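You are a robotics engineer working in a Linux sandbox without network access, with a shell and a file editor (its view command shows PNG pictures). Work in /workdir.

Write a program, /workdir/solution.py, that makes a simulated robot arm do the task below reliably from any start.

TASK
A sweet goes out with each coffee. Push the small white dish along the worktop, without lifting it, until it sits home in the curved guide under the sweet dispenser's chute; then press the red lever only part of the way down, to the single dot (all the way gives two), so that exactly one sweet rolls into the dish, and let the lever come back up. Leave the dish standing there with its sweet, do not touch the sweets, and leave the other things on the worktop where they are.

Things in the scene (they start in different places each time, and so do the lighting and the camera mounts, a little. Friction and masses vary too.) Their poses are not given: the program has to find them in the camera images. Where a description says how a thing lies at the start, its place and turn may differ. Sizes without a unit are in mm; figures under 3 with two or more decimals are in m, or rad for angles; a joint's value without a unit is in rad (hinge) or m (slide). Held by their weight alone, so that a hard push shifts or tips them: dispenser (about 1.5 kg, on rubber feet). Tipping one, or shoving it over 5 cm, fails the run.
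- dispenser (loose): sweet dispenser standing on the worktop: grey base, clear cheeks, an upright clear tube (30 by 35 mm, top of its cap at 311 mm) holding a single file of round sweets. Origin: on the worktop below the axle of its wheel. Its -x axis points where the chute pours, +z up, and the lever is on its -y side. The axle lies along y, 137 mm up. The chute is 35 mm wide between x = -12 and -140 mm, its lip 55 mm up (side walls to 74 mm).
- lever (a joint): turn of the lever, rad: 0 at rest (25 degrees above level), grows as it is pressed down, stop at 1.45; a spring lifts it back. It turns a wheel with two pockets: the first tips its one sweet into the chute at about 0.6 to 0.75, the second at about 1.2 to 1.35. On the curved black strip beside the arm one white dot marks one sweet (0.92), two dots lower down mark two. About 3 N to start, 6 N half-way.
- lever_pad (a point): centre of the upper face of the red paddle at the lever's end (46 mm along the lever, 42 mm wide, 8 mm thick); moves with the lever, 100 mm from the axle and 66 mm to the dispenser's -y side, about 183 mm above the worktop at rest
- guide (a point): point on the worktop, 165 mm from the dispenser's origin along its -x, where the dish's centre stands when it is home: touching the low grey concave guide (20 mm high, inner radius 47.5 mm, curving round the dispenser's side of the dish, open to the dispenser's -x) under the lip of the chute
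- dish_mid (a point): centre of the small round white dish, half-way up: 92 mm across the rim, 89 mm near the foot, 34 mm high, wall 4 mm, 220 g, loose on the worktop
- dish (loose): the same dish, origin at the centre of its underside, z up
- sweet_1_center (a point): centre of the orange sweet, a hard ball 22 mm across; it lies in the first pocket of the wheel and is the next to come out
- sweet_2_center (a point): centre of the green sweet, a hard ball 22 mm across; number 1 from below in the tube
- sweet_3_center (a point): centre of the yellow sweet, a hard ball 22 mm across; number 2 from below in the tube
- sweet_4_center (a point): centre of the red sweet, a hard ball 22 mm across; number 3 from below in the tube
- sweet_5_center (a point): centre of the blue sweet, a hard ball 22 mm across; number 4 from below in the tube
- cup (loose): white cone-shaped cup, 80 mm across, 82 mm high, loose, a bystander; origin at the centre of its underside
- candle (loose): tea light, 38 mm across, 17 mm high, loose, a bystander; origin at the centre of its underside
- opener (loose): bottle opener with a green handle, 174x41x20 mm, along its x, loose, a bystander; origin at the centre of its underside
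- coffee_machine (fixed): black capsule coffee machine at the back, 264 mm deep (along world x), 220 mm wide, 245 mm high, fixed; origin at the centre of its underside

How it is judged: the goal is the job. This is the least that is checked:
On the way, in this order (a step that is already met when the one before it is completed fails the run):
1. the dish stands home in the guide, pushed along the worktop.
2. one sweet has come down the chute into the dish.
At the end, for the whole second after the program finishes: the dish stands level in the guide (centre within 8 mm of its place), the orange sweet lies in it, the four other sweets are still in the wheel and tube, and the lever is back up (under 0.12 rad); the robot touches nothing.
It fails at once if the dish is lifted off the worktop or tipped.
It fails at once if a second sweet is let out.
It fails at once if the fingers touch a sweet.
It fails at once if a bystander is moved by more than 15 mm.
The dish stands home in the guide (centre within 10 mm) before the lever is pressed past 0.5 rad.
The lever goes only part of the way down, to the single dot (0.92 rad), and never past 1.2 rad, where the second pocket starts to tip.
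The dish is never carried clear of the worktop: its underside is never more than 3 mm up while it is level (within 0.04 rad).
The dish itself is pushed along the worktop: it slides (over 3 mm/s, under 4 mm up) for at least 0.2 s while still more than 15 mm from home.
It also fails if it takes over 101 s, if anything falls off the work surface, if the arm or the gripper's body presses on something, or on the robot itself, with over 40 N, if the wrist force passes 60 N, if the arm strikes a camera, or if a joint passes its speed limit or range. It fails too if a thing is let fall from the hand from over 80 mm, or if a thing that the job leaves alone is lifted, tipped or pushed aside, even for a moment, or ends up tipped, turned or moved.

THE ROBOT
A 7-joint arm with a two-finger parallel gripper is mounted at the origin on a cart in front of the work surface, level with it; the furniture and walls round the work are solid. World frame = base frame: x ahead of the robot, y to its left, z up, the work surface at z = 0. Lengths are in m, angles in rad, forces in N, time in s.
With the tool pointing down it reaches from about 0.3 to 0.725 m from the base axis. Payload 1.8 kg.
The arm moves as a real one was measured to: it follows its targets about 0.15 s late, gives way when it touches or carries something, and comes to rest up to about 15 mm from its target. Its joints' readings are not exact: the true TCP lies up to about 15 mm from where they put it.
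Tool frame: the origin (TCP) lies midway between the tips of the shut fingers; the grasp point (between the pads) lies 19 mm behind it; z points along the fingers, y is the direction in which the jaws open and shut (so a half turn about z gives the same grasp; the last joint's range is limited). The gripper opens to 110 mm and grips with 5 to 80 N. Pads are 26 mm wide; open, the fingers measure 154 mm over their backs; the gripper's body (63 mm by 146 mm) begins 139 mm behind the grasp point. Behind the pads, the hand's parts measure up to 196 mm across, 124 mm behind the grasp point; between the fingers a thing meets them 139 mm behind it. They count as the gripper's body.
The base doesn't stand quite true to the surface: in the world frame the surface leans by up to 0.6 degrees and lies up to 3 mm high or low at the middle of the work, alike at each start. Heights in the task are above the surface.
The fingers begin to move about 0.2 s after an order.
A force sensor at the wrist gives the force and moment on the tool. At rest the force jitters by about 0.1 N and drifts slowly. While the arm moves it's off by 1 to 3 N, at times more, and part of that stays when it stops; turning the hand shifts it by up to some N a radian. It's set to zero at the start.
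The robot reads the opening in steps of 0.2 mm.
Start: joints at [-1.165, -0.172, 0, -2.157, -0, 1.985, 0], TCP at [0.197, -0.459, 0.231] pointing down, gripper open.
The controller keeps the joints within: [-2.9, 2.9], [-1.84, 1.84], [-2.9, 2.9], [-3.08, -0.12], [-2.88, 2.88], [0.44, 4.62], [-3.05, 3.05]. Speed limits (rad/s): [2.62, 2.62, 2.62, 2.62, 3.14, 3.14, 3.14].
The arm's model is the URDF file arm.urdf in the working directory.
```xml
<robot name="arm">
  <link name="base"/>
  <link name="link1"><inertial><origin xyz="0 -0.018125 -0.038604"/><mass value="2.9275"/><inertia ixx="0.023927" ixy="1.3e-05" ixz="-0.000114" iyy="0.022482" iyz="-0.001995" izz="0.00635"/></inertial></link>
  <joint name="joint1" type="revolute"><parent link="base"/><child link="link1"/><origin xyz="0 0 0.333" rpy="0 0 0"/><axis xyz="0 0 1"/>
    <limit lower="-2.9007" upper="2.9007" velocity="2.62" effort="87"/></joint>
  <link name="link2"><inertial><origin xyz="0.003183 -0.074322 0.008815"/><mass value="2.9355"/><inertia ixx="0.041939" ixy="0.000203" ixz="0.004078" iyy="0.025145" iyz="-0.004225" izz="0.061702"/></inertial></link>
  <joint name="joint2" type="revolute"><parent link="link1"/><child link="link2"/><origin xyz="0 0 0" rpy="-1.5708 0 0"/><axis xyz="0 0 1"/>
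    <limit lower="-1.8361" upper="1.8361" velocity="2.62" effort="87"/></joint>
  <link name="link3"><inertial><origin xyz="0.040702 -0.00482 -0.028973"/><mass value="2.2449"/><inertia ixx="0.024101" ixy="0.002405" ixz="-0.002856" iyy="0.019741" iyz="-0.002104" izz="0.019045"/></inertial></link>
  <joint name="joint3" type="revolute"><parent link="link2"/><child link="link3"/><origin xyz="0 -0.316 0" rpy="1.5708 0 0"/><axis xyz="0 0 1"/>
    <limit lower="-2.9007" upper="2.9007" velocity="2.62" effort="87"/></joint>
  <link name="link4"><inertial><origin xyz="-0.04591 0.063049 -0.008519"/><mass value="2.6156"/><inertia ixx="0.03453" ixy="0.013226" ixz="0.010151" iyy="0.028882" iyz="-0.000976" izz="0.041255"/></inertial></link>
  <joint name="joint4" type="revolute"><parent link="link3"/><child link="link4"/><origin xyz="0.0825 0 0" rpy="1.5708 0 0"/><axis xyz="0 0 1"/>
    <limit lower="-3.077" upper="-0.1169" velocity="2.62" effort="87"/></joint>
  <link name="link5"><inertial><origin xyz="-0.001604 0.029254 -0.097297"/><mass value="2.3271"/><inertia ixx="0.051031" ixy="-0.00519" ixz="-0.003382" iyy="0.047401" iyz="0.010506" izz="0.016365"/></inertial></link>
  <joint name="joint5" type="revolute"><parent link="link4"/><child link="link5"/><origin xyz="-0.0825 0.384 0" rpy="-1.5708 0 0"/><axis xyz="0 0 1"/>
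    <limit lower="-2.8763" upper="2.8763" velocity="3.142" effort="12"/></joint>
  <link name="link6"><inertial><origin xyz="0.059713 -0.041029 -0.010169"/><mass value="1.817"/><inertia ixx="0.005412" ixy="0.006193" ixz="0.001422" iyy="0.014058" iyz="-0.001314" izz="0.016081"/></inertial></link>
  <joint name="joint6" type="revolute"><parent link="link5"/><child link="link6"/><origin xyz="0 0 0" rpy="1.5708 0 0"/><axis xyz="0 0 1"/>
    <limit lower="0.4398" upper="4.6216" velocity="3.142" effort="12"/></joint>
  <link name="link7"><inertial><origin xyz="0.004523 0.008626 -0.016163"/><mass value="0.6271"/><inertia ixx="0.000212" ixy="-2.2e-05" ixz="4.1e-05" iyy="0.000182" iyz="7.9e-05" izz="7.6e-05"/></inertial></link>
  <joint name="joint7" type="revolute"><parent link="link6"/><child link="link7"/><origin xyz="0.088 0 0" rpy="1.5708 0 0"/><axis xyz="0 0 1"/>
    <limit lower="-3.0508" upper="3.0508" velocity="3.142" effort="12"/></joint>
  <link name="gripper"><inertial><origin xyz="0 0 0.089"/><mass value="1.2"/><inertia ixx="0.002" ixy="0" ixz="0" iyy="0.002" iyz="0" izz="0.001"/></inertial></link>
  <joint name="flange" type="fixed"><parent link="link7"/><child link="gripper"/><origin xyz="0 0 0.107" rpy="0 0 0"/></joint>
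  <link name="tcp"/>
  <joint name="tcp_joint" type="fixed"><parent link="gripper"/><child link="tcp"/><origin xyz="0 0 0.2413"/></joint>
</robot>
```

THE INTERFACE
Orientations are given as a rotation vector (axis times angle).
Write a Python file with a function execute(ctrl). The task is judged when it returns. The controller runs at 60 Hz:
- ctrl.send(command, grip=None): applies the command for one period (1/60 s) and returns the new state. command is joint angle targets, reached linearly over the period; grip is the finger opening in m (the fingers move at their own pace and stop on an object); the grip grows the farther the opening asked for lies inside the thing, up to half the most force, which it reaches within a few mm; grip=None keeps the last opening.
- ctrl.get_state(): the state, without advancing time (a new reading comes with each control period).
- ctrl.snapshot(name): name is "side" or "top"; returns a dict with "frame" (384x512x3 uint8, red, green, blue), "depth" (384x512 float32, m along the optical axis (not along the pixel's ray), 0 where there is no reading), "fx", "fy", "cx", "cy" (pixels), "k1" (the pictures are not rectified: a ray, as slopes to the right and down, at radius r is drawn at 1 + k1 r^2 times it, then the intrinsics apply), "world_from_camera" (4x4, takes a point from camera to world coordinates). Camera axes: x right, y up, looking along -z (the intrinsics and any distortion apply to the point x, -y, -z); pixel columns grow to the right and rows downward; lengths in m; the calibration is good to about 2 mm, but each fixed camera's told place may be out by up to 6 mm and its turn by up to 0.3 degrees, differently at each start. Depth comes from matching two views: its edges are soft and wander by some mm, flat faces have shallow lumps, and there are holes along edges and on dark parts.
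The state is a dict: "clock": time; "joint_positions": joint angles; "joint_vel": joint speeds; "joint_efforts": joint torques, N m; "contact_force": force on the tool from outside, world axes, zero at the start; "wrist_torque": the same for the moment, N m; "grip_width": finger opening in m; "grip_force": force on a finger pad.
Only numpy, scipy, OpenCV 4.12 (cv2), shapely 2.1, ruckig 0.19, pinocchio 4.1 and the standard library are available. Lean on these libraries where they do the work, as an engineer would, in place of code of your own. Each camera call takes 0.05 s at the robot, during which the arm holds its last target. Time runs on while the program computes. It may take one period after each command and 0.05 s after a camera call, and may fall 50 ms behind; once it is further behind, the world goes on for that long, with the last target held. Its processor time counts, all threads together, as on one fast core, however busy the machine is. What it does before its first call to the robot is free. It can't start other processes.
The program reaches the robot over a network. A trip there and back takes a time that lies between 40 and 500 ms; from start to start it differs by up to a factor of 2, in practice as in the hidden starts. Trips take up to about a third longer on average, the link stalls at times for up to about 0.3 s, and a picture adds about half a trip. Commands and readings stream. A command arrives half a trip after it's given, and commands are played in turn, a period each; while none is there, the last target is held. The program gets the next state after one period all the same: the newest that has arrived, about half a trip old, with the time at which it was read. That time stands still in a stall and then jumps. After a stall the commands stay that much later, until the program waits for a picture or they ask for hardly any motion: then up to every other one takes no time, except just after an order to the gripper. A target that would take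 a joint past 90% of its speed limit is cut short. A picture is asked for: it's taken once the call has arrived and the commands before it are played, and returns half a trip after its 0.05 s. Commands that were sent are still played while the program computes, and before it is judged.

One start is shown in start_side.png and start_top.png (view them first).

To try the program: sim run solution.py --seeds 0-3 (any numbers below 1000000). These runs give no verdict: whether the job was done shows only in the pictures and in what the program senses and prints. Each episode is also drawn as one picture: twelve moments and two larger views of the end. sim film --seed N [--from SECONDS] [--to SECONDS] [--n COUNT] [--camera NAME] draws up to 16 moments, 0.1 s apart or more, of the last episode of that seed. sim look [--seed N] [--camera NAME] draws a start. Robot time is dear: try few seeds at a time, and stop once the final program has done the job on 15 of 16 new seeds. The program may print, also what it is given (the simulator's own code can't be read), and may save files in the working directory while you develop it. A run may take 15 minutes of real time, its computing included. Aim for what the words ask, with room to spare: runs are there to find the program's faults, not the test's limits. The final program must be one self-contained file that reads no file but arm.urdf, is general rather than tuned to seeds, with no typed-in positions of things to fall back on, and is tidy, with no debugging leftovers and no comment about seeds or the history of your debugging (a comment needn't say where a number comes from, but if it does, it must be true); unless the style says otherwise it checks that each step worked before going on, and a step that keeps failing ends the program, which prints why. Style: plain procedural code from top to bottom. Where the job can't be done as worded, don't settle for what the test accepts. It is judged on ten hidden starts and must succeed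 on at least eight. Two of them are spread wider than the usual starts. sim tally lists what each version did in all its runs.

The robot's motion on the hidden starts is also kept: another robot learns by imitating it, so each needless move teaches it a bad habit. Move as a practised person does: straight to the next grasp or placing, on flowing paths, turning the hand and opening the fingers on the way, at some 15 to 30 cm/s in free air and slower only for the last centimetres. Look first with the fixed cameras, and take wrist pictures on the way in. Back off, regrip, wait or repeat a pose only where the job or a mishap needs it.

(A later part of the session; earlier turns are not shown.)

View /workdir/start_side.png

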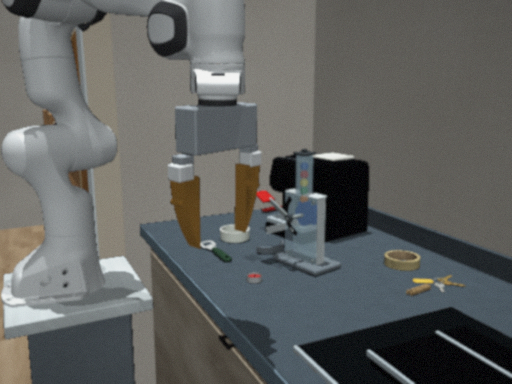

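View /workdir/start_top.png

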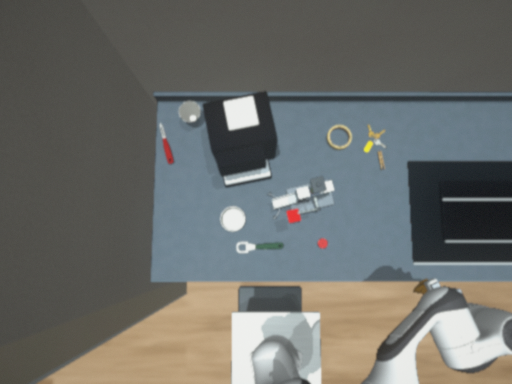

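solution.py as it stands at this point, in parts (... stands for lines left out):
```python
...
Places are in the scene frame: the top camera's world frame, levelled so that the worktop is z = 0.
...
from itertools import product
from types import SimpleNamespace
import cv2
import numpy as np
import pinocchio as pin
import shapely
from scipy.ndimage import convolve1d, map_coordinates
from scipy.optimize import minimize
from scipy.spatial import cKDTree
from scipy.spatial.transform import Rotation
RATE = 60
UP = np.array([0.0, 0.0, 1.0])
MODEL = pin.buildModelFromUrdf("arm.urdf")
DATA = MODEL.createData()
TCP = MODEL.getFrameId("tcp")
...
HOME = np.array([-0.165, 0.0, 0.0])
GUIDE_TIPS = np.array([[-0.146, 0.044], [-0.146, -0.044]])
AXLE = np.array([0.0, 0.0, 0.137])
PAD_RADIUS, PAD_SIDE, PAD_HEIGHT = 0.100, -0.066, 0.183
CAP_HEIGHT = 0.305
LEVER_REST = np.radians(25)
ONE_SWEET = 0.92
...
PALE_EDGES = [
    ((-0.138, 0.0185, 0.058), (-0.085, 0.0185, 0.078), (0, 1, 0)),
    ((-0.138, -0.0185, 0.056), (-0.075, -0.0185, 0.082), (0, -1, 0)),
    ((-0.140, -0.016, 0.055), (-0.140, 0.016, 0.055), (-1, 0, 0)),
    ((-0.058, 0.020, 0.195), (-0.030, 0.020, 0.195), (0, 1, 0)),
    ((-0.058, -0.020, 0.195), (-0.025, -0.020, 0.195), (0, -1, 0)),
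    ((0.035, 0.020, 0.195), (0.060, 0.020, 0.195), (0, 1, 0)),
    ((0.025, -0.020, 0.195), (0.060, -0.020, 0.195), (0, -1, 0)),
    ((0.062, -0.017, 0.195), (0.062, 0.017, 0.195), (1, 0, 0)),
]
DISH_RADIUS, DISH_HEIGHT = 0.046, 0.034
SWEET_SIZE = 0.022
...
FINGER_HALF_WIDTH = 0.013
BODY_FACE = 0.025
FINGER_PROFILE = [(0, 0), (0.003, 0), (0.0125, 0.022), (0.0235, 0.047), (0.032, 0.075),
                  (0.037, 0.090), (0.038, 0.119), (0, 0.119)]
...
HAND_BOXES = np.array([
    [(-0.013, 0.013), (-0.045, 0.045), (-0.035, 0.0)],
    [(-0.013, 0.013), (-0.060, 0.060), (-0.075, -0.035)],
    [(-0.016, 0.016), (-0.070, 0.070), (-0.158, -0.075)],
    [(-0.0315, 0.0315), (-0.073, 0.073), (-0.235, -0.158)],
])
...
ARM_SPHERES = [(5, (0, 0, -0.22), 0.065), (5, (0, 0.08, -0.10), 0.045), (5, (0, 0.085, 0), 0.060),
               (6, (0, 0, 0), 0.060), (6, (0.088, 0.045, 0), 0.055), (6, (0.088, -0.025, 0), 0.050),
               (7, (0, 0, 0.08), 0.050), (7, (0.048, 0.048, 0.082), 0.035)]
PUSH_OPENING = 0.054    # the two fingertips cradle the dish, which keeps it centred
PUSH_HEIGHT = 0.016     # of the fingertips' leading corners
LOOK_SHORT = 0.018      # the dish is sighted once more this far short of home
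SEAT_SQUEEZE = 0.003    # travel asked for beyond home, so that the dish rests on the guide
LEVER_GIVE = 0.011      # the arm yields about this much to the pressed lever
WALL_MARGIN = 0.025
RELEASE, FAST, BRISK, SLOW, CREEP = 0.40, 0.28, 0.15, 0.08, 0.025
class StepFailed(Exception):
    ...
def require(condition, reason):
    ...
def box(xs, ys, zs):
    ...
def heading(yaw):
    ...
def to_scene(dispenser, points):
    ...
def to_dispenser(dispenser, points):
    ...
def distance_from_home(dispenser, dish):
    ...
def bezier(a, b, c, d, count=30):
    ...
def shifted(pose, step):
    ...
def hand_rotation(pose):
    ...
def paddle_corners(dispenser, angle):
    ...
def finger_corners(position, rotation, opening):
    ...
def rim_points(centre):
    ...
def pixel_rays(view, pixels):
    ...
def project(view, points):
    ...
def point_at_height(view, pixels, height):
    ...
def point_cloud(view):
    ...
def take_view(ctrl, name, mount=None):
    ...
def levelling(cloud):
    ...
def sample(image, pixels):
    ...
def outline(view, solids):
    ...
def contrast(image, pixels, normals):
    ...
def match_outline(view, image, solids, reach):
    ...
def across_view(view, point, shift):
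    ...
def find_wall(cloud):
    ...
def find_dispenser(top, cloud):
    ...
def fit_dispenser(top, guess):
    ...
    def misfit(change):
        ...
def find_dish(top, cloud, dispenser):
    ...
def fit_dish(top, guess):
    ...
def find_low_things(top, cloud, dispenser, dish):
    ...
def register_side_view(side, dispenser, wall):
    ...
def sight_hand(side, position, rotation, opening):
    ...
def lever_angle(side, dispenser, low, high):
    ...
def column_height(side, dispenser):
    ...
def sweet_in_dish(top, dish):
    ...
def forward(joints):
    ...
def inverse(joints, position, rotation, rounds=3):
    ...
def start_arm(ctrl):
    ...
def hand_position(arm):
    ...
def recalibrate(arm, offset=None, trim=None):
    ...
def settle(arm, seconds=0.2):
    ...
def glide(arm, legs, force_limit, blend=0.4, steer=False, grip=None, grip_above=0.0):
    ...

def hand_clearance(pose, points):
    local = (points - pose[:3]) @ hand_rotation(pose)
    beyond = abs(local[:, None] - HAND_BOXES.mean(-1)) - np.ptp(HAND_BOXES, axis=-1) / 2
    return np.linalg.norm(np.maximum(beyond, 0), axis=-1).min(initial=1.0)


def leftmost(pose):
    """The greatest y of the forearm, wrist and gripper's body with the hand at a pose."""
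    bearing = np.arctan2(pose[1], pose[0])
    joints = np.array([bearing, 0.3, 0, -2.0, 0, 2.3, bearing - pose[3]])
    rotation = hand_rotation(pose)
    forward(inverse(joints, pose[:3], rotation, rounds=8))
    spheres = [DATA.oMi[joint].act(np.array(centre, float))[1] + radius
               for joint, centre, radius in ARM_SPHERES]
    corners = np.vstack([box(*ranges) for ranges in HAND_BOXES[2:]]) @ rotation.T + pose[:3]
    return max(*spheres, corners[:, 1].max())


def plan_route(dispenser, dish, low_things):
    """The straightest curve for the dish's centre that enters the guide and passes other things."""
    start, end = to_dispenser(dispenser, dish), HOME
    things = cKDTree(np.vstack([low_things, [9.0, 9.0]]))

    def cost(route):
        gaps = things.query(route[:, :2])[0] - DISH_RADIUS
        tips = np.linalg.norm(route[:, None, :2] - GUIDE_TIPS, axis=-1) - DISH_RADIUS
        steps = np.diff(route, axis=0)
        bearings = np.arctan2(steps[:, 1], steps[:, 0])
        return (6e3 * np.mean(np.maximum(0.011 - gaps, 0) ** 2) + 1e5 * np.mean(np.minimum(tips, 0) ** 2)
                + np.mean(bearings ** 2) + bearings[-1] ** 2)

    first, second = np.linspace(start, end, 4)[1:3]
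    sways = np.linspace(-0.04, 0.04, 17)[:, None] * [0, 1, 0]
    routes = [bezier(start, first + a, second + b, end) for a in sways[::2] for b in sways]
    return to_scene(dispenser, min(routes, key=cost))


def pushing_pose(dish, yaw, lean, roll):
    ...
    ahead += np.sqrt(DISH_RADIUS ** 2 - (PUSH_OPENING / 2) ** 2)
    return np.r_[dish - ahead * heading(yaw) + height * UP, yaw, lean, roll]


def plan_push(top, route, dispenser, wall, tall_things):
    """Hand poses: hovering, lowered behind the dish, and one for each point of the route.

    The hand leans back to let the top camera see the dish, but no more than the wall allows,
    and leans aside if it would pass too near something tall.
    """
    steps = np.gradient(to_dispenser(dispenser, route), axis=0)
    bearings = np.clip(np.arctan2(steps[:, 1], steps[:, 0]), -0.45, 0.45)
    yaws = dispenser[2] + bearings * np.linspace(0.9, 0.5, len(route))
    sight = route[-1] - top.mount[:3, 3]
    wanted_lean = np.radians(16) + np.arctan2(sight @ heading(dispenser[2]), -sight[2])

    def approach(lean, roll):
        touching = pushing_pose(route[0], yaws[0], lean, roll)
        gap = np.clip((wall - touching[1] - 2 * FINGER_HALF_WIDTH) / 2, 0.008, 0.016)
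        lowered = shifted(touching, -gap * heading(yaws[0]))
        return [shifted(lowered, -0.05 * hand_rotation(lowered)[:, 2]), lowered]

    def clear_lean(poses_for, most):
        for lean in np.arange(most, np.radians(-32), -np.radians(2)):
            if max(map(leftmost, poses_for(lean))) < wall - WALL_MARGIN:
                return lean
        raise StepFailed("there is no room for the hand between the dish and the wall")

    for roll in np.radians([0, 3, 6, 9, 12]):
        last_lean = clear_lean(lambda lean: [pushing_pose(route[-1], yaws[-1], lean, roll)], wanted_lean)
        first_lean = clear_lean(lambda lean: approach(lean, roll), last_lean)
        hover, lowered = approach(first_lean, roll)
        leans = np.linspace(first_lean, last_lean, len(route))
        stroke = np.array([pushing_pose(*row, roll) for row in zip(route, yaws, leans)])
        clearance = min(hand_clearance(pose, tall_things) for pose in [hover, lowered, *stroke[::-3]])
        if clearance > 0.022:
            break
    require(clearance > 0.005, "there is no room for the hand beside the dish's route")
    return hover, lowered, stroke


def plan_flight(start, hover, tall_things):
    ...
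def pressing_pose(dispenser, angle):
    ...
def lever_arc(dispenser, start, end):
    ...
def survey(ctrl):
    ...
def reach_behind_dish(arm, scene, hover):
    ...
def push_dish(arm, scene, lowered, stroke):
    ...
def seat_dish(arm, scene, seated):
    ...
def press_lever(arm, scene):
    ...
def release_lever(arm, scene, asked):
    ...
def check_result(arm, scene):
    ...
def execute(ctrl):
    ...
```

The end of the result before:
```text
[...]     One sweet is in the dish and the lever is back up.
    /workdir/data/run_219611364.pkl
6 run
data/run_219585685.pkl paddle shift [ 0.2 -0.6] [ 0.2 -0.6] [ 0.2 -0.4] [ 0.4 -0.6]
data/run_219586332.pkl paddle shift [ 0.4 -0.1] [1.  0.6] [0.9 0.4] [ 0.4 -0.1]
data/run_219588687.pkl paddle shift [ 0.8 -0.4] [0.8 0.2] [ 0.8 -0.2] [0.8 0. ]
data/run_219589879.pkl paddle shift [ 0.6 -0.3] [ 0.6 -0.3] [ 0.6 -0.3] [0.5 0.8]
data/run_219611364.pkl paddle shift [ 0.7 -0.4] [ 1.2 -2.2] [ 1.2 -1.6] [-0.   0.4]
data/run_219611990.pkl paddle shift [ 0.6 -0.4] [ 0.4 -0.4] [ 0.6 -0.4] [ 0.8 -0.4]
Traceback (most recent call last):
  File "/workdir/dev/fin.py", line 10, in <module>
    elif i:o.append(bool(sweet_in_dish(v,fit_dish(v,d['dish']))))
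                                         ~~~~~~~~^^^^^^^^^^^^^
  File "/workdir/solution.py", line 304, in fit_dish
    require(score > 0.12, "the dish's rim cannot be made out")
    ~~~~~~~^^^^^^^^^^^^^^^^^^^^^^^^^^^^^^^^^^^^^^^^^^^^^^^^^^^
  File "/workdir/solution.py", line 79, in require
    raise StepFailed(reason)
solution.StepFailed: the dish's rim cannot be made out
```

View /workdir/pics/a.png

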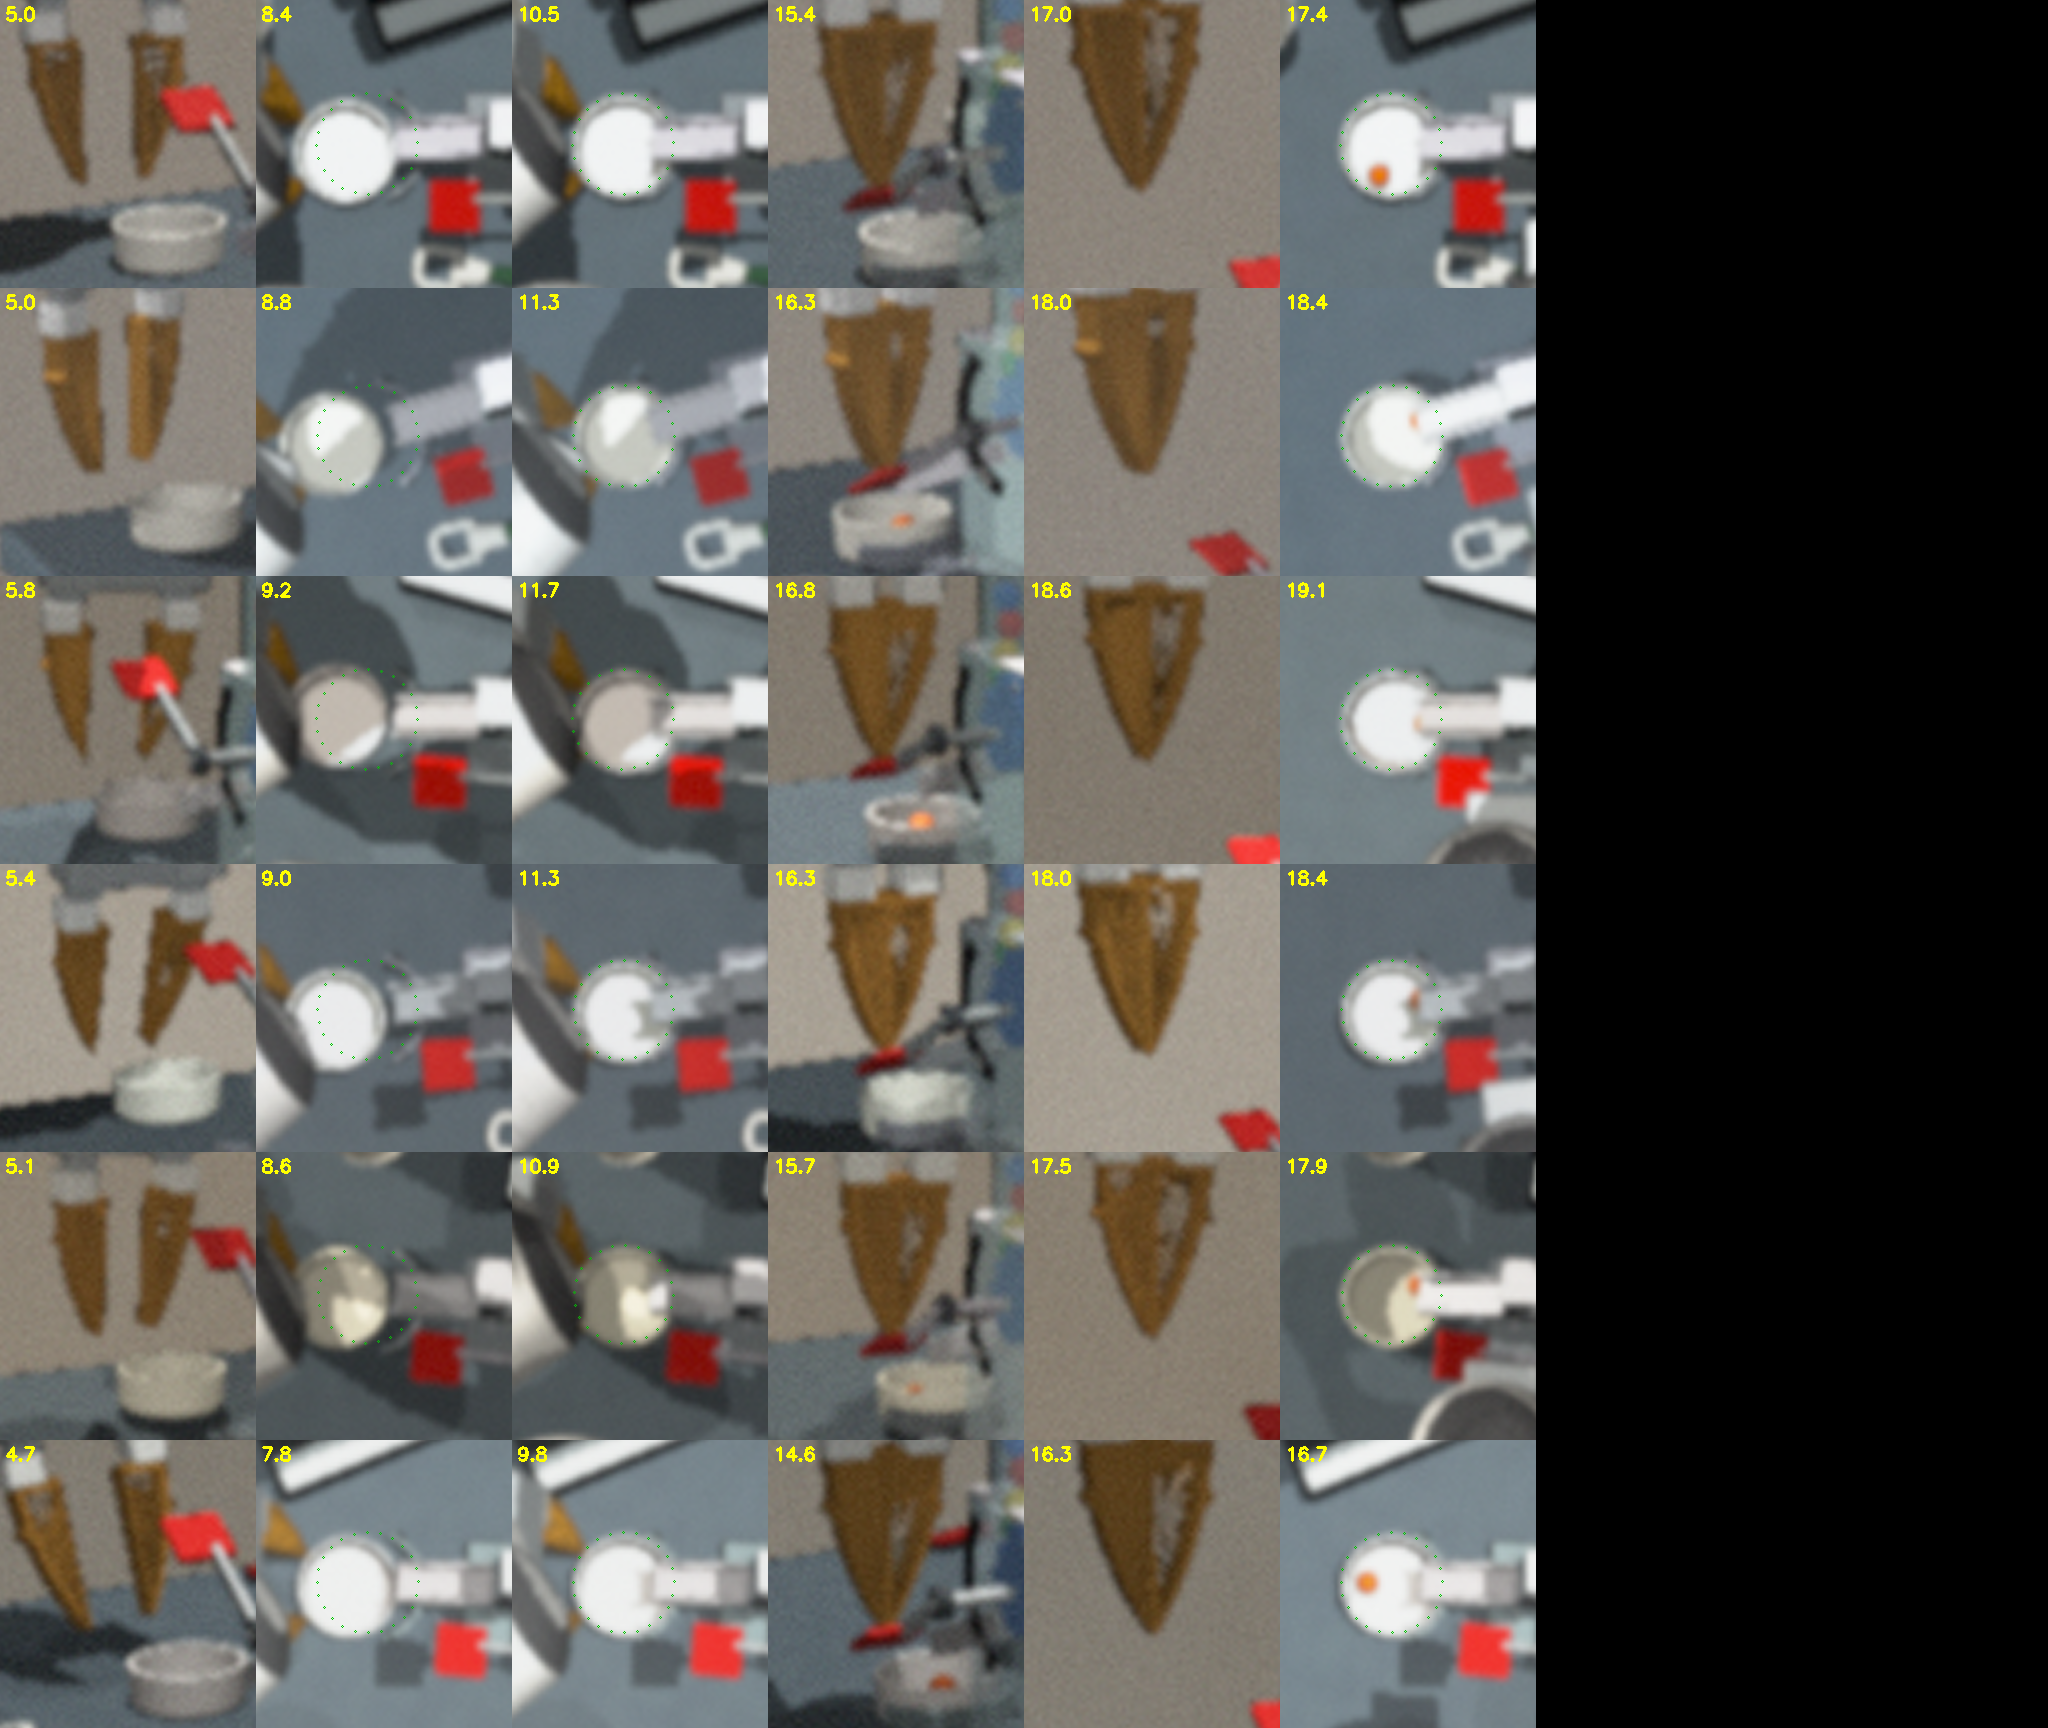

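```bash
cd /workdir; cat > dev/marg.py <<'E'
import sys,pickle,glob;sys.path.insert(0,'.')
import solution as S
from solution import *
class C:
    def snapshot(s,n):return s.t
om=S.minimize;last={}
def mm(*a,**k):
    r=om(*a,**k);last['f']=r.fun;return r
S.minimize=mm
for f in sys.argv[1:]:
    d=pickle.load(open(f,'rb'));o=[];D=d['disp'];V=[]
    for n,t,s,i in d['pics']:
        c=C();c.t=t;V.append((n,take_view(c,n,d['mounts'][n]),s))
    T=[v for n,v,s in V if n=='top'];Sd=[(v,s) for n,v,s in V if n=='side']
    fit_dispenser(T[0],D);a=last['f'];fit_dispenser(T[2],D);b=last['f']
    ds=[match_outline(v,v.light,[rim_points(d['dish'])],10)[1] for v in T[1:]]
    v,s=Sd[0];p,R=forward(s['joint_positions'])
    lv=[max(contrast(v.red,*outline(v,[paddle_corners(D,x)])) for x in np.arange(lo,hi,.01)) for (v,_),(lo,hi) in((Sd[1],(.55,1.3)),(Sd[-1],(-.1,.5)))]
    print(f[-10:-4],'disp %.2f %.2f'%(a,b),'dish',np.round(ds,2),'pad %.2f'%match_outline(v,v.red,[paddle_corners(D,0)],10)[1],'fing %.2f'%match_outline(v,v.amber,finger_corners(p,R,.054),11)[1],'lever',np.round(lv,2),'col',[round(column_height(v,D)*1e3) for v,_ in Sd])
E
python dev/marg.py data/run_* old/run_2193* old/run_2188[89]*
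cat > dev/wide.py <<'E'
import sys,pickle,glob;sys.path.insert(0,'.')
from solution import *
class C:
    def __init__(s,d):s.d=d
    def snapshot(s,n):return s.d[n][0]
    def get_state(s):return s.d['state']
c=C(pickle.load(open('data/s0.pkl','rb')));sc=survey(c);rng=np.random.default_rng(0);bad=0;W=[]
for k in range(250):
    D=np.array([rng.uniform(.43,.64),rng.uniform(-.27,.1),np.radians(rng.uniform(-106,-60))]);dish=to_scene(D,HOME+[rng.uniform(-.2,-.09),rng.uniform(-.06,.06),0])
    if dish[1]>.41 or dish[0]<.33:continue
    tall=to_scene(D,np.vstack([box(np.linspace(-.022,.022,4),np.linspace(-.025,.025,4),[.25,.28,.31]),box(np.linspace(-.06,.06,6),[-.02,.02],[.195]),box(np.linspace(-.14,-.06,5),[-.02,.02],[.075]),paddle_corners((0,0,0),0)]))
    arm=start_arm(c);route=plan_route(D,dish,np.zeros((0,2)))
    try:h,l,st=plan_push(sc.top,route,D,.488,tall);arc=plan_flight(arm.pose,h,tall)
    except StepFailed as e:print(D.round(2),dish.round(2),e);continue
    q=arm.joints;E=0;lm=0;mg=9;pa=lever_arc(D,0,.92)
    away=shifted(pa[0],to_scene((0,0,D[2]),np.array([.04,-.11,.07])))
    for p in np.vstack([arc,l,st,pa,away]):
        q=inverse(q,p[:3],hand_rotation(p),8);E=max(E,np.linalg.norm(forward(q)[0]-p[:3]));lm=max(lm,max(DATA.oMi[j].act(np.array(c_,float))[1]+r for j,c_,r in ARM_SPHERES))
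        m=np.minimum(q-MODEL.lowerPositionLimit,MODEL.upperPositionLimit-q)
        if m.min()<mg:mg=m.min();j=m.argmin()
    W.append(.488-lm)
    if E>.001 or .488-lm<.018:bad+=1;print(D.round(2),dish.round(2),'err %.3f wall %.3f'%(E,.488-lm),j,np.degrees(h[3:]).round())
print(len(W),bad,min(W))
E
python dev/wide.py
```

```text
585685 disp -1.36 -1.21 dish [0.4  0.37 0.32] pad 0.67 fing 0.58 lever [0.39 0.69] col [266, 234, 242]
586332 disp -1.33 -1.03 dish [0.35 0.27 0.32] pad 0.58 fing 0.61 lever [0.53 0.6 ] col [266, 236, 244]
588687 disp -1.32 -1.15 dish [0.32 0.29 0.25] pad 0.71 fing 0.50 lever [0.46 0.77] col [266, 236, 242]
589879 disp -1.21 -1.05 dish [0.39 0.31 0.35] pad 0.64 fing 0.52 lever [0.5  0.62] col [264, 234, 240]
611364 disp -1.34 -1.09 dish [0.35 0.32 0.32] pad 0.64 fing 0.58 lever [0.55 0.59] col [266, 236, 244]
611990 disp -1.27 -1.14 dish [0.28 0.29 0.28] pad 0.70 fing 0.68 lever [0.47 0.74] col [266, 234, 242]
370196 disp -1.27 -1.17 dish [0.38 0.32 0.28] pad 0.69 fing 0.61 lever [0.55 0.54] col [264, 234, 240]
375559 disp -1.32 -1.15 dish [0.38 0.31 0.27] pad 0.71 fing 0.50 lever [0.44 0.77] col [266, 236, 242]
377189 disp -1.32 -1.20 dish [0.47 0.37 0.35] pad 0.68 fing 0.66 lever [0.42 0.68] col [266, 236, 246]
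379816 disp -1.33 -1.03 dish [0.35 0.28 0.29 0.29 0.32] pad 0.58 fing 0.61 lever [0.52 0.6 ] col [266, 236, 244]
887660 disp -1.26 -1.12 dish [0.42 0.36 0.37] pad 0.71 fing 0.57 lever [0.59 0.7 ] col [266, 234, 244]
888649 disp -1.07 -0.97 dish [0.38 0.35 0.34] pad 0.62 fing 0.72 lever [0.6  0.61] col [268, 236, 246]
890945 disp -1.27 -1.17 dish [0.34 0.32 0.28] pad 0.69 fing 0.60 lever [0.56 0.55] col [264, 236, 234, 200]
[ 0.56 -0.17 -1.82] [0.69 0.17 0.  ] err 0.311 wall 0.061 5 [-114.   17.    0.]
[ 0.62  0.09 -1.84] [0.75 0.33 0.  ] err 1.357 wall -0.247 5 [-120.    1.    0.]
[ 0.62 -0.22 -1.79] [0.74 0.12 0.  ] err 1.308 wall 0.119 5 [-115.   19.    0.]
[ 0.62 -0.05 -1.82] [0.7  0.22 0.  ] err 0.227 wall 0.042 3 [-108.   12.    0.]
[ 0.5  -0.21 -1.05] [0.35 0.   0.  ] err 0.074 wall 0.253 3 [-47.  22.   0.]
[ 0.64 -0.14 -1.78] [0.72 0.15 0.  ] err 0.939 wall 0.098 5 [-113.   16.    0.]
[ 0.61 -0.04 -1.69] [0.68 0.24 0.  ] err 0.099 wall 0.019 3 [-110.   13.    0.]
[ 0.6  -0.17 -1.79] [0.69 0.11 0.  ] err 0.393 wall 0.118 3 [-117.   17.    0.]
234 8 -0.24706031979283294
```

```bash
cd /workdir; python - <<'E'
s=open('solution.py').read()
def rep(a,b):
    global s
    assert s.count(a)==1,a
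    s=s.replace(a,b)
rep('''def leftmost(pose):
    """The greatest y of the forearm, wrist and gripper's body with the hand at a pose."""''','''def arm_fits(pose, wall):
    """Whether the arm reaches a hand pose with a bent elbow, and clear of the wall."""''')
rep('''    forward(inverse(joints, pose[:3], rotation, rounds=8))
''','''    joints = inverse(joints, pose[:3], rotation, rounds=8)
    reached = np.linalg.norm(forward(joints)[0] - pose[:3]) < 0.001 and -3.0 < joints[3] < -0.9
''')
rep("    return max(*spheres, corners[:, 1].max())","    return reached and max(*spheres, *corners[:, 1]) < wall - WALL_MARGIN")
rep("if max(map(leftmost, poses_for(lean))) < wall - WALL_MARGIN:","if all(arm_fits(pose, wall) for pose in poses_for(lean)):")
rep("there is no room for the hand between the dish and the wall","the hand cannot get behind the dish")
rep("but no more than the wall allows,\n    and leans aside","as far as wall and reach allow,\n    and leans aside")
rep("    things = cKDTree(np.vstack([low_things, [9.0, 9.0]]))","    things = cKDTree(low_things)")
open('solution.py','w').write(s)
E
python dev/wide.py; OMP_NUM_THREADS=1 python dev/off.py | cut -c1-150; awk 'length>112' solution.py; sed -n '/^def glide/,$p' solution.py
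```

```text
234 0 0.02502332777175631
s0 [538.3  20.6 -95.6] [530.1 332.7] ang [-81.9  -4.7   0. ] [-93.5  11.3   0. ] zmax 0.23 wallgap 30 q7 2.25 q4 -2.70 t 0.10 0.05
s1 [494.1  58.  -73.8] [425.7 370. ] ang [-81.1  -8.5   0. ] [-75.2  11.5   0. ] zmax 0.23 wallgap 29 q7 2.17 q4 -2.78 t 0.10 0.04
s2 [499.8 -22.9 -93.1] [506.1 300.3] ang [-89.3   2.8   0. ] [-93.6  12.8   0. ] zmax 0.25 wallgap 33 q7 2.27 q4 -2.63 t 0.10 0.07
s3 [566.8 -11.5 -82.5] [483.9 297.3] ang [-68.2   5.2   0. ] [-82.5  13.2   0. ] zmax 0.23 wallgap 33 q7 2.11 q4 -2.74 t 0.12 0.04
s4 [ 534.3 -136.6  -93.7] [572.3 160.6] ang [-101.    17.2    0. ] [-94.7  17.2   0. ] zmax 0.28 wallgap 72 q7 2.39 q4 -2.49 t 0.12 0.05
s9 [ 534.7 -144.2  -78. ] [456.9 135.9] ang [-54.8  18.9  12. ] [-84.3  18.9  12. ] zmax 0.23 wallgap 184 q7 2.47 q4 -2.97 t 0.08 0.05
s11 [523.3 -14.6 -95.4] [586.9 282.4] ang [-108.8    4.     0. ] [-97.  12.   0.] zmax 0.28 wallgap 30 q7 2.47 q4 -2.50 t 0.08 0.05
s15 [ 504.2 -155.3  -94.5] [513.3 122.4] ang [-88.4  17.4   6. ] [-94.8  17.4   6. ] zmax 0.24 wallgap 119 q7 2.39 q4 -2.71 t 0.08 0.06
s20 [ 591.9 -165.6  -83.3] [551.7 160.1] ang [-82.7  19.6   9. ] [-83.   19.6   9. ] zmax 0.23 wallgap 66 q7 2.40 q4 -2.76 t 0.09 0.05
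s23 [558.6  25.  -93.8] [535.9 316.5] ang [-76.5  -1.1   0. ] [-93.8  10.9   0. ] zmax 0.23 wallgap 31 q7 2.24 q4 -2.70 t 0.08 0.03
s25 [ 558.7 -117.7  -86.8] [532.3 190.7] ang [-83.4  17.6   0. ] [-87.8  17.6   0. ] zmax 0.23 wallgap 44 q7 2.27 q4 -2.70 t 0.09 0.04
s26 [ 501.6 -124.   -79.5] [429.3 147.4] ang [-69.7  17.2   0. ] [-77.6  17.2   0. ] zmax 0.23 wallgap 104 q7 2.21 q4 -2.82 t 0.12 0.04
s51 [525.8  49.3 -90.4] [546.8 348.2] ang [-97.8  -7.5   0. ] [-91.4  10.5   0. ] zmax 0.28 wallgap 28 q7 2.27 q4 -2.50 t 0.10 0.06
s55 [483.1 -37.4 -90.3] [480.8 275.5] ang [-88.9   8.3   0. ] [-89.5  14.3   0. ] zmax 0.25 wallgap 30 q7 2.33 q4 -2.69 t 0.08 0.05
s70 [507.   38.8 -73.7] [387.2 346.6] ang [-64.5  -1.    0. ] [-73.6  13.    0. ] zmax 0.23 wallgap 39 q7 2.14 q4 -2.81 t 0.08 0.04
s72 [ 540.3 -144.   -92.6] [594.4 176.8] ang [-105.7   17.8    6. ] [-92.1  17.8   6. ] zmax 0.24 wallgap 50 q7 2.52 q4 -2.59 t 0.08 0.05
def glide(arm, legs, force_limit, blend=0.4, steer=False, grip=None, grip_above=0.0):
    """One flowing move through legs of (poses, speed), corners rounded over `blend` seconds.

    With steer, drift across the path is trimmed away while the hand is down at pushing height.
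    The grip is ordered above grip_above. Returns False if the force limit cut the move short.
    """
    poses = np.vstack([arm.pose] + [leg for leg, _ in legs])
    speeds = np.concatenate([np.full(len(np.atleast_2d(leg)), speed) for leg, speed in legs])
    times = np.r_[0, np.cumsum(np.linalg.norm(np.diff(poses[:, :3], axis=0), axis=1) / speeds)]
    ticks = np.arange(-blend / 2, times[-1] + blend / 2 + 1 / RATE, 1 / RATE)
    path = np.column_stack([np.interp(ticks, times, column) for column in poses.T])
    window = np.hanning(int(blend * RATE) | 1)
    path = convolve1d(path, window / window.sum(), axis=0, mode="nearest")
    force_before = np.array(arm.ctrl.get_state()["contact_force"])
    for tick, pose in enumerate(path):
        arm.pose = pose
        arm.joints = inverse(arm.joints, pose[:3] + arm.trim - arm.offset, hand_rotation(pose))
        state = arm.ctrl.send(arm.joints, grip if pose[2] > grip_above else None)
        if np.linalg.norm(state["contact_force"] - force_before) > force_limit:
            return False
        if steer:
            drifts = hand_position(arm) - path[:tick + 1, :3]
            nearest = np.argmin(np.linalg.norm(drifts, axis=1))
            if nearest > 0 and path[nearest, 2] < PUSH_HEIGHT + 0.003:
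                ahead = heading(pose[3])
                arm.trim = arm.trim - 1.2 / RATE * (drifts[nearest] - drifts[nearest] @ ahead * ahead)
    return True


# ---------------------------------------------------------------- planning

def hand_clearance(pose, points):
    local = (points - pose[:3]) @ hand_rotation(pose)
    beyond = abs(local[:, None] - HAND_BOXES.mean(-1)) - np.ptp(HAND_BOXES, axis=-1) / 2
    return np.linalg.norm(np.maximum(beyond, 0), axis=-1).min(initial=1.0)


def arm_fits(pose, wall):
    """Whether the arm reaches a hand pose with a bent elbow, and clear of the wall."""
    bearing = np.arctan2(pose[1], pose[0])
    joints = np.array([bearing, 0.3, 0, -2.0, 0, 2.3, bearing - pose[3]])
    rotation = hand_rotation(pose)
    joints = inverse(joints, pose[:3], rotation, rounds=8)
    reached = np.linalg.norm(forward(joints)[0] - pose[:3]) < 0.001 and -3.0 < joints[3] < -0.9
    spheres = [DATA.oMi[joint].act(np.array(centre, float))[1] + radius
               for joint, centre, radius in ARM_SPHERES]
    corners = np.vstack([box(*ranges) for ranges in HAND_BOXES[2:]]) @ rotation.T + pose[:3]
    return reached and max(*spheres, *corners[:, 1]) < wall - WALL_MARGIN


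def plan_route(dispenser, dish, low_things):
    """The straightest curve for the dish's centre that enters the guide and passes other things."""
    start, end = to_dispenser(dispenser, dish), HOME
    things = cKDTree(low_things)

    def cost(route):
        gaps = things.query(route[:, :2])[0] - DISH_RADIUS
        tips = np.linalg.norm(route[:, None, :2] - GUIDE_TIPS, axis=-1) - DISH_RADIUS
        steps = np.diff(route, axis=0)
        bearings = np.arctan2(steps[:, 1], steps[:, 0])
        return (6e3 * np.mean(np.maximum(0.011 - gaps, 0) ** 2) + 1e5 * np.mean(np.minimum(tips, 0) ** 2)
                + np.mean(bearings ** 2) + bearings[-1] ** 2)

    first, second = np.linspace(start, end, 4)[1:3]
    sways = np.linspace(-0.04, 0.04, 17)[:, None] * [0, 1, 0]
    routes = [bezier(start, first + a, second + b, end) for a in sways[::2] for b in sways]
    return to_scene(dispenser, min(routes, key=cost))


def pushing_pose(dish, yaw, lean, roll):
    """The hand pose with both fingertips on the dish: low on its wall if leaning back, else on its rim."""
    height = PUSH_HEIGHT - FINGER_HALF_WIDTH * max(np.sin(lean), 0) + PUSH_OPENING / 4 * np.sin(roll)
    ahead = max(FINGER_HALF_WIDTH * np.cos(lean),
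                FINGER_HALF_WIDTH / np.cos(lean) - (DISH_HEIGHT - height) * np.tan(lean))
    ahead += np.sqrt(DISH_RADIUS ** 2 - (PUSH_OPENING / 2) ** 2)
    return np.r_[dish - ahead * heading(yaw) + height * UP, yaw, lean, roll]


def plan_push(top, route, dispenser, wall, tall_things):
    """Hand poses: hovering, lowered behind the dish, and one for each point of the route.

    The hand leans back to let the top camera see the dish, as far as wall and reach allow,
    and leans aside if it would pass too near something tall.
    """
    steps = np.gradient(to_dispenser(dispenser, route), axis=0)
    bearings = np.clip(np.arctan2(steps[:, 1], steps[:, 0]), -0.45, 0.45)
    yaws = dispenser[2] + bearings * np.linspace(0.9, 0.5, len(route))
    sight = route[-1] - top.mount[:3, 3]
    wanted_lean = np.radians(16) + np.arctan2(sight @ heading(dispenser[2]), -sight[2])

    def approach(lean, roll):
        touching = pushing_pose(route[0], yaws[0], lean, roll)
        gap = np.clip((wall - touching[1] - 2 * FINGER_HALF_WIDTH) / 2, 0.008, 0.016)
        lowered = shifted(touching, -gap * heading(yaws[0]))
        return [shifted(lowered, -0.05 * hand_rotation(lowered)[:, 2]), lowered]

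    def clear_lean(poses_for, most):
        for lean in np.arange(most, np.radians(-32), -np.radians(2)):
            if all(arm_fits(pose, wall) for pose in poses_for(lean)):
                return lean
        raise StepFailed("the hand cannot get behind the dish")

    for roll in np.radians([0, 3, 6, 9, 12]):
        last_lean = clear_lean(lambda lean: [pushing_pose(route[-1], yaws[-1], lean, roll)], wanted_lean)
        first_lean = clear_lean(lambda lean: approach(lean, roll), last_lean)
        hover, lowered = approach(first_lean, roll)
        leans = np.linspace(first_lean, last_lean, len(route))
        stroke = np.array([pushing_pose(*row, roll) for row in zip(route, yaws, leans)])
        clearance = min(hand_clearance(pose, tall_things) for pose in [hover, lowered, *stroke[::-3]])
        if clearance > 0.022:
            break
    require(clearance > 0.005, "there is no room for the hand beside the dish's route")
    return hover, lowered, stroke


def plan_flight(start, hover, tall_things):
    """The lowest arc from the start to the hovering pose that clears the things on the worktop."""
    for rise, inset in product(np.arange(0.15, 0.50, 0.05), (0.04, 0.10)):
        outbound = start + (hover - start) * [0.2, 0.4, 0, 0.5, 0.1, 0.3]
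        outbound[2] = max(start[2], hover[2] + rise)
        inbound = shifted(hover, [-inset, -0.03, rise])
        arc = bezier(start, outbound, inbound, hover, 40)
        margin = min(0.05, 0.8 * hand_clearance(hover, tall_things))
        if all(hand_clearance(pose, tall_things) > margin for pose in arc[::2]):
            return arc[1:]
    raise StepFailed("there is no clear way to the dish")


def pressing_pose(dispenser, angle):
    """The upright hand with its shut fingertips on the paddle, rocking over them without sliding."""
    slope = LEVER_REST - angle
    corner = FINGER_HALF_WIDTH * np.sign(slope)
    contact = pin.rpy.rpyToMatrix(0, slope, 0) @ np.array([-PAD_RADIUS - corner, PAD_SIDE, 0.004])
    give = LEVER_GIVE * angle / ONE_SWEET
    return np.r_[to_scene(dispenser, AXLE + contact + [corner, 0, -give]), dispenser[2], 0, 0]


def lever_arc(dispenser, start, end):
    return np.array([pressing_pose(dispenser, angle) for angle in np.linspace(start, end, 20)])


# ---------------------------------------------------------------- the job

def survey(ctrl):
    top = take_view(ctrl, "top")
    cloud = point_cloud(top)
    dispenser = find_dispenser(top, cloud)
    dish = find_dish(top, cloud, dispenser)
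    wall = find_wall(cloud)
    x, y, z = np.moveaxis(cloud, -1, 0)
    nearby = np.linalg.norm(cloud[..., :2] - (dish[:2] + dispenser[:2]) / 2, axis=-1) < 0.35
    tall_things = cloud[nearby & (z > 0.045) & (z < 0.33) & (x > 0.3) & (y < wall - 0.03)][::2]
    return SimpleNamespace(top=top, dispenser=dispenser, dish=dish, wall=wall, tall_things=tall_things,
                           low_things=find_low_things(top, cloud, dispenser, dish))


def reach_behind_dish(arm, scene, hover):
    """Fly to just above the pushing place, and learn there where the hand really is."""
    arc = plan_flight(arm.pose, hover, scene.tall_things)
    arrived = glide(arm, [(arc[:-2], FAST), (arc[-2:], BRISK)], 12, blend=0.6, grip=PUSH_OPENING)
    require(arrived, "the hand met something on its way to the dish")
    settle(arm)
    scene.side = take_view(arm.ctrl, "side")
    state = arm.ctrl.get_state()
    position, rotation = forward(np.array(state["joint_positions"]))
    register_side_view(scene.side, scene.dispenser, scene.wall)
    sag = np.clip(arm.pose[2] - position[2], 0, 0.007)
    recalibrate(arm, offset=sight_hand(scene.side, position, rotation, state["grip_width"]), trim=sag * UP)


def push_dish(arm, scene, lowered, stroke):
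    """Push the dish to just short of home and sight it there, which also places the hand."""
    stroke = stroke[np.linalg.norm((stroke - stroke[-1])[:, :3], axis=1) > LOOK_SHORT]
    require(len(stroke) > 1, "the dish is already at the guide")
    pushed = glide(arm, [(lowered, SLOW), (stroke[0], 0.6 * SLOW), (stroke[1:], SLOW)], 8, steer=True)
    require(pushed, "the hand or the dish met something on the way to the guide")
    settle(arm)
    top = take_view(arm.ctrl, "top", scene.top.mount)
    position = hand_position(arm)
    expected = position - pushing_pose(np.zeros(3), *arm.pose[3:])[:3]
    scene.dish = fit_dish(top, expected)
    recalibrate(arm, offset=arm.offset + (scene.dish - expected) * [1, 1, 0],
                trim=arm.trim + arm.pose[:3] - position)


def seat_dish(arm, scene, seated):
    """Ease the dish into the guide and check it. If it has stuck short, nudge it towards home."""
    goal = shifted(seated, SEAT_SQUEEZE * heading(scene.dispenser[2]))
    for _ in range(3):
        glide(arm, [(goal, CREEP)], 4, steer=True)
        settle(arm)
        top = take_view(arm.ctrl, "top", scene.top.mount)
        home = to_scene(scene.dispenser, HOME)
        dispenser = fit_dispenser(top, scene.dispenser)
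        if distance_from_home(dispenser, home) > 0.003:
            scene.dispenser, home = dispenser, to_scene(dispenser, HOME)
        scene.dish = fit_dish(top, home)
        miss = distance_from_home(scene.dispenser, scene.dish)
        if miss < 0.0055:
            break
        goal[:2] = (hand_position(arm) + (home - scene.dish) * (1 + 0.005 / miss))[:2]
    require(miss < 0.007, f"the dish stays {1000 * miss:.0f} mm from home")
    print(f"The dish is home, {1000 * miss:.1f} mm from its place.")


def press_lever(arm, scene):
    """Leave the dish, shut the fingers on the way, and press the lever to the single dot."""
    dispenser = scene.dispenser
    recalibrate(arm, trim=np.zeros(3))
    clear = np.r_[hand_position(arm) - 0.020 * heading(dispenser[2]), arm.pose[3:]]
    touching = pressing_pose(dispenser, 0)
    above = shifted(touching, 0.015 * UP)
    rising = shifted(clear, 0.17 * UP - 0.01 * heading(dispenser[2]))
    turning = shifted(above, 0.09 * UP - 0.04 * heading(dispenser[2]))
    legs = [(clear, SLOW), (bezier(clear, rising, turning, above)[1:], 0.8 * FAST),
            (touching, 0.6 * SLOW), (lever_arc(dispenser, 0, ONE_SWEET)[1:], 0.8 * SLOW)]
    require(glide(arm, legs, 16, grip=0.0, grip_above=0.05), "the hand met something other than the lever")

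    asked = ONE_SWEET
    for _ in range(3):
        settle(arm, 0.3)
        angle = lever_angle(take_view(arm.ctrl, "side", scene.side.mount), dispenser, 0.55, 1.3)
        if angle is None or angle > ONE_SWEET - 0.06:
            break
        asked = min(asked + ONE_SWEET - angle, ONE_SWEET + 0.18)
        glide(arm, [(pressing_pose(dispenser, asked), CREEP)], 8)
    return asked, angle


def release_lever(arm, scene, asked):
    """Let the lever rise under the fingers, and draw the hand away so that the dish can be seen.

    The lever has to set off smartly: a wheel that turns back slowly pinches the sweet in its
    second pocket against the next one in the tube, and squeezes it out.
    """
    arc = lever_arc(scene.dispenser, asked, 0)
    aside = to_scene((0, 0, scene.dispenser[2]), np.array([0.04, -0.11, 0]))
    withdrawal = bezier(arc[-1], shifted(arc[-1], 0.05 * UP), shifted(arc[-1], 0.07 * UP + aside / 2),
                        shifted(arc[-1], 0.07 * UP + aside))
    legs = [(arc[1:10], RELEASE), (arc[10:], FAST), (withdrawal[1:-4], FAST), (withdrawal[-4:], BRISK)]
    glide(arm, legs, 20, blend=0.16)
    settle(arm)


def check_result(arm, scene):
    side = take_view(arm.ctrl, "side", scene.side.mount)
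    angle = lever_angle(side, scene.dispenser, -0.1, 0.5)
    require(angle is not None and angle < 0.12, "the lever has not come back up")
    drop = column_height(scene.side, scene.dispenser) - column_height(side, scene.dispenser)
    require(drop > 0.5 * SWEET_SIZE, "no sweet has left the dispenser")
    require(drop < 1.5 * SWEET_SIZE, "more than one sweet seems to have left the dispenser")
    top = take_view(arm.ctrl, "top", scene.top.mount)
    dish = fit_dish(top, scene.dish)
    require(distance_from_home(scene.dispenser, dish) < 0.008, "the dish has left the guide")
    require(sweet_in_dish(top, dish), "one sweet came out, but it cannot be seen in the dish")
    print("One sweet is in the dish and the lever is back up.")


def execute(ctrl):
    try:
        scene = survey(ctrl)
        arm = start_arm(ctrl)
        route = plan_route(scene.dispenser, scene.dish, scene.low_things)
        hover, lowered, stroke = plan_push(scene.top, route, scene.dispenser, scene.wall, scene.tall_things)
        reach_behind_dish(arm, scene, hover)
        push_dish(arm, scene, lowered, stroke)
        seat_dish(arm, scene, stroke[-1])
        asked, angle = press_lever(arm, scene)
        release_lever(arm, scene, asked)
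        require(angle is not None, "the lever was not seen to go down")
        print(f"The lever went down to {angle:.2f} rad.")
        check_result(arm, scene)
    except StepFailed as reason:
        print(f"Stopped: {reason}.")
```

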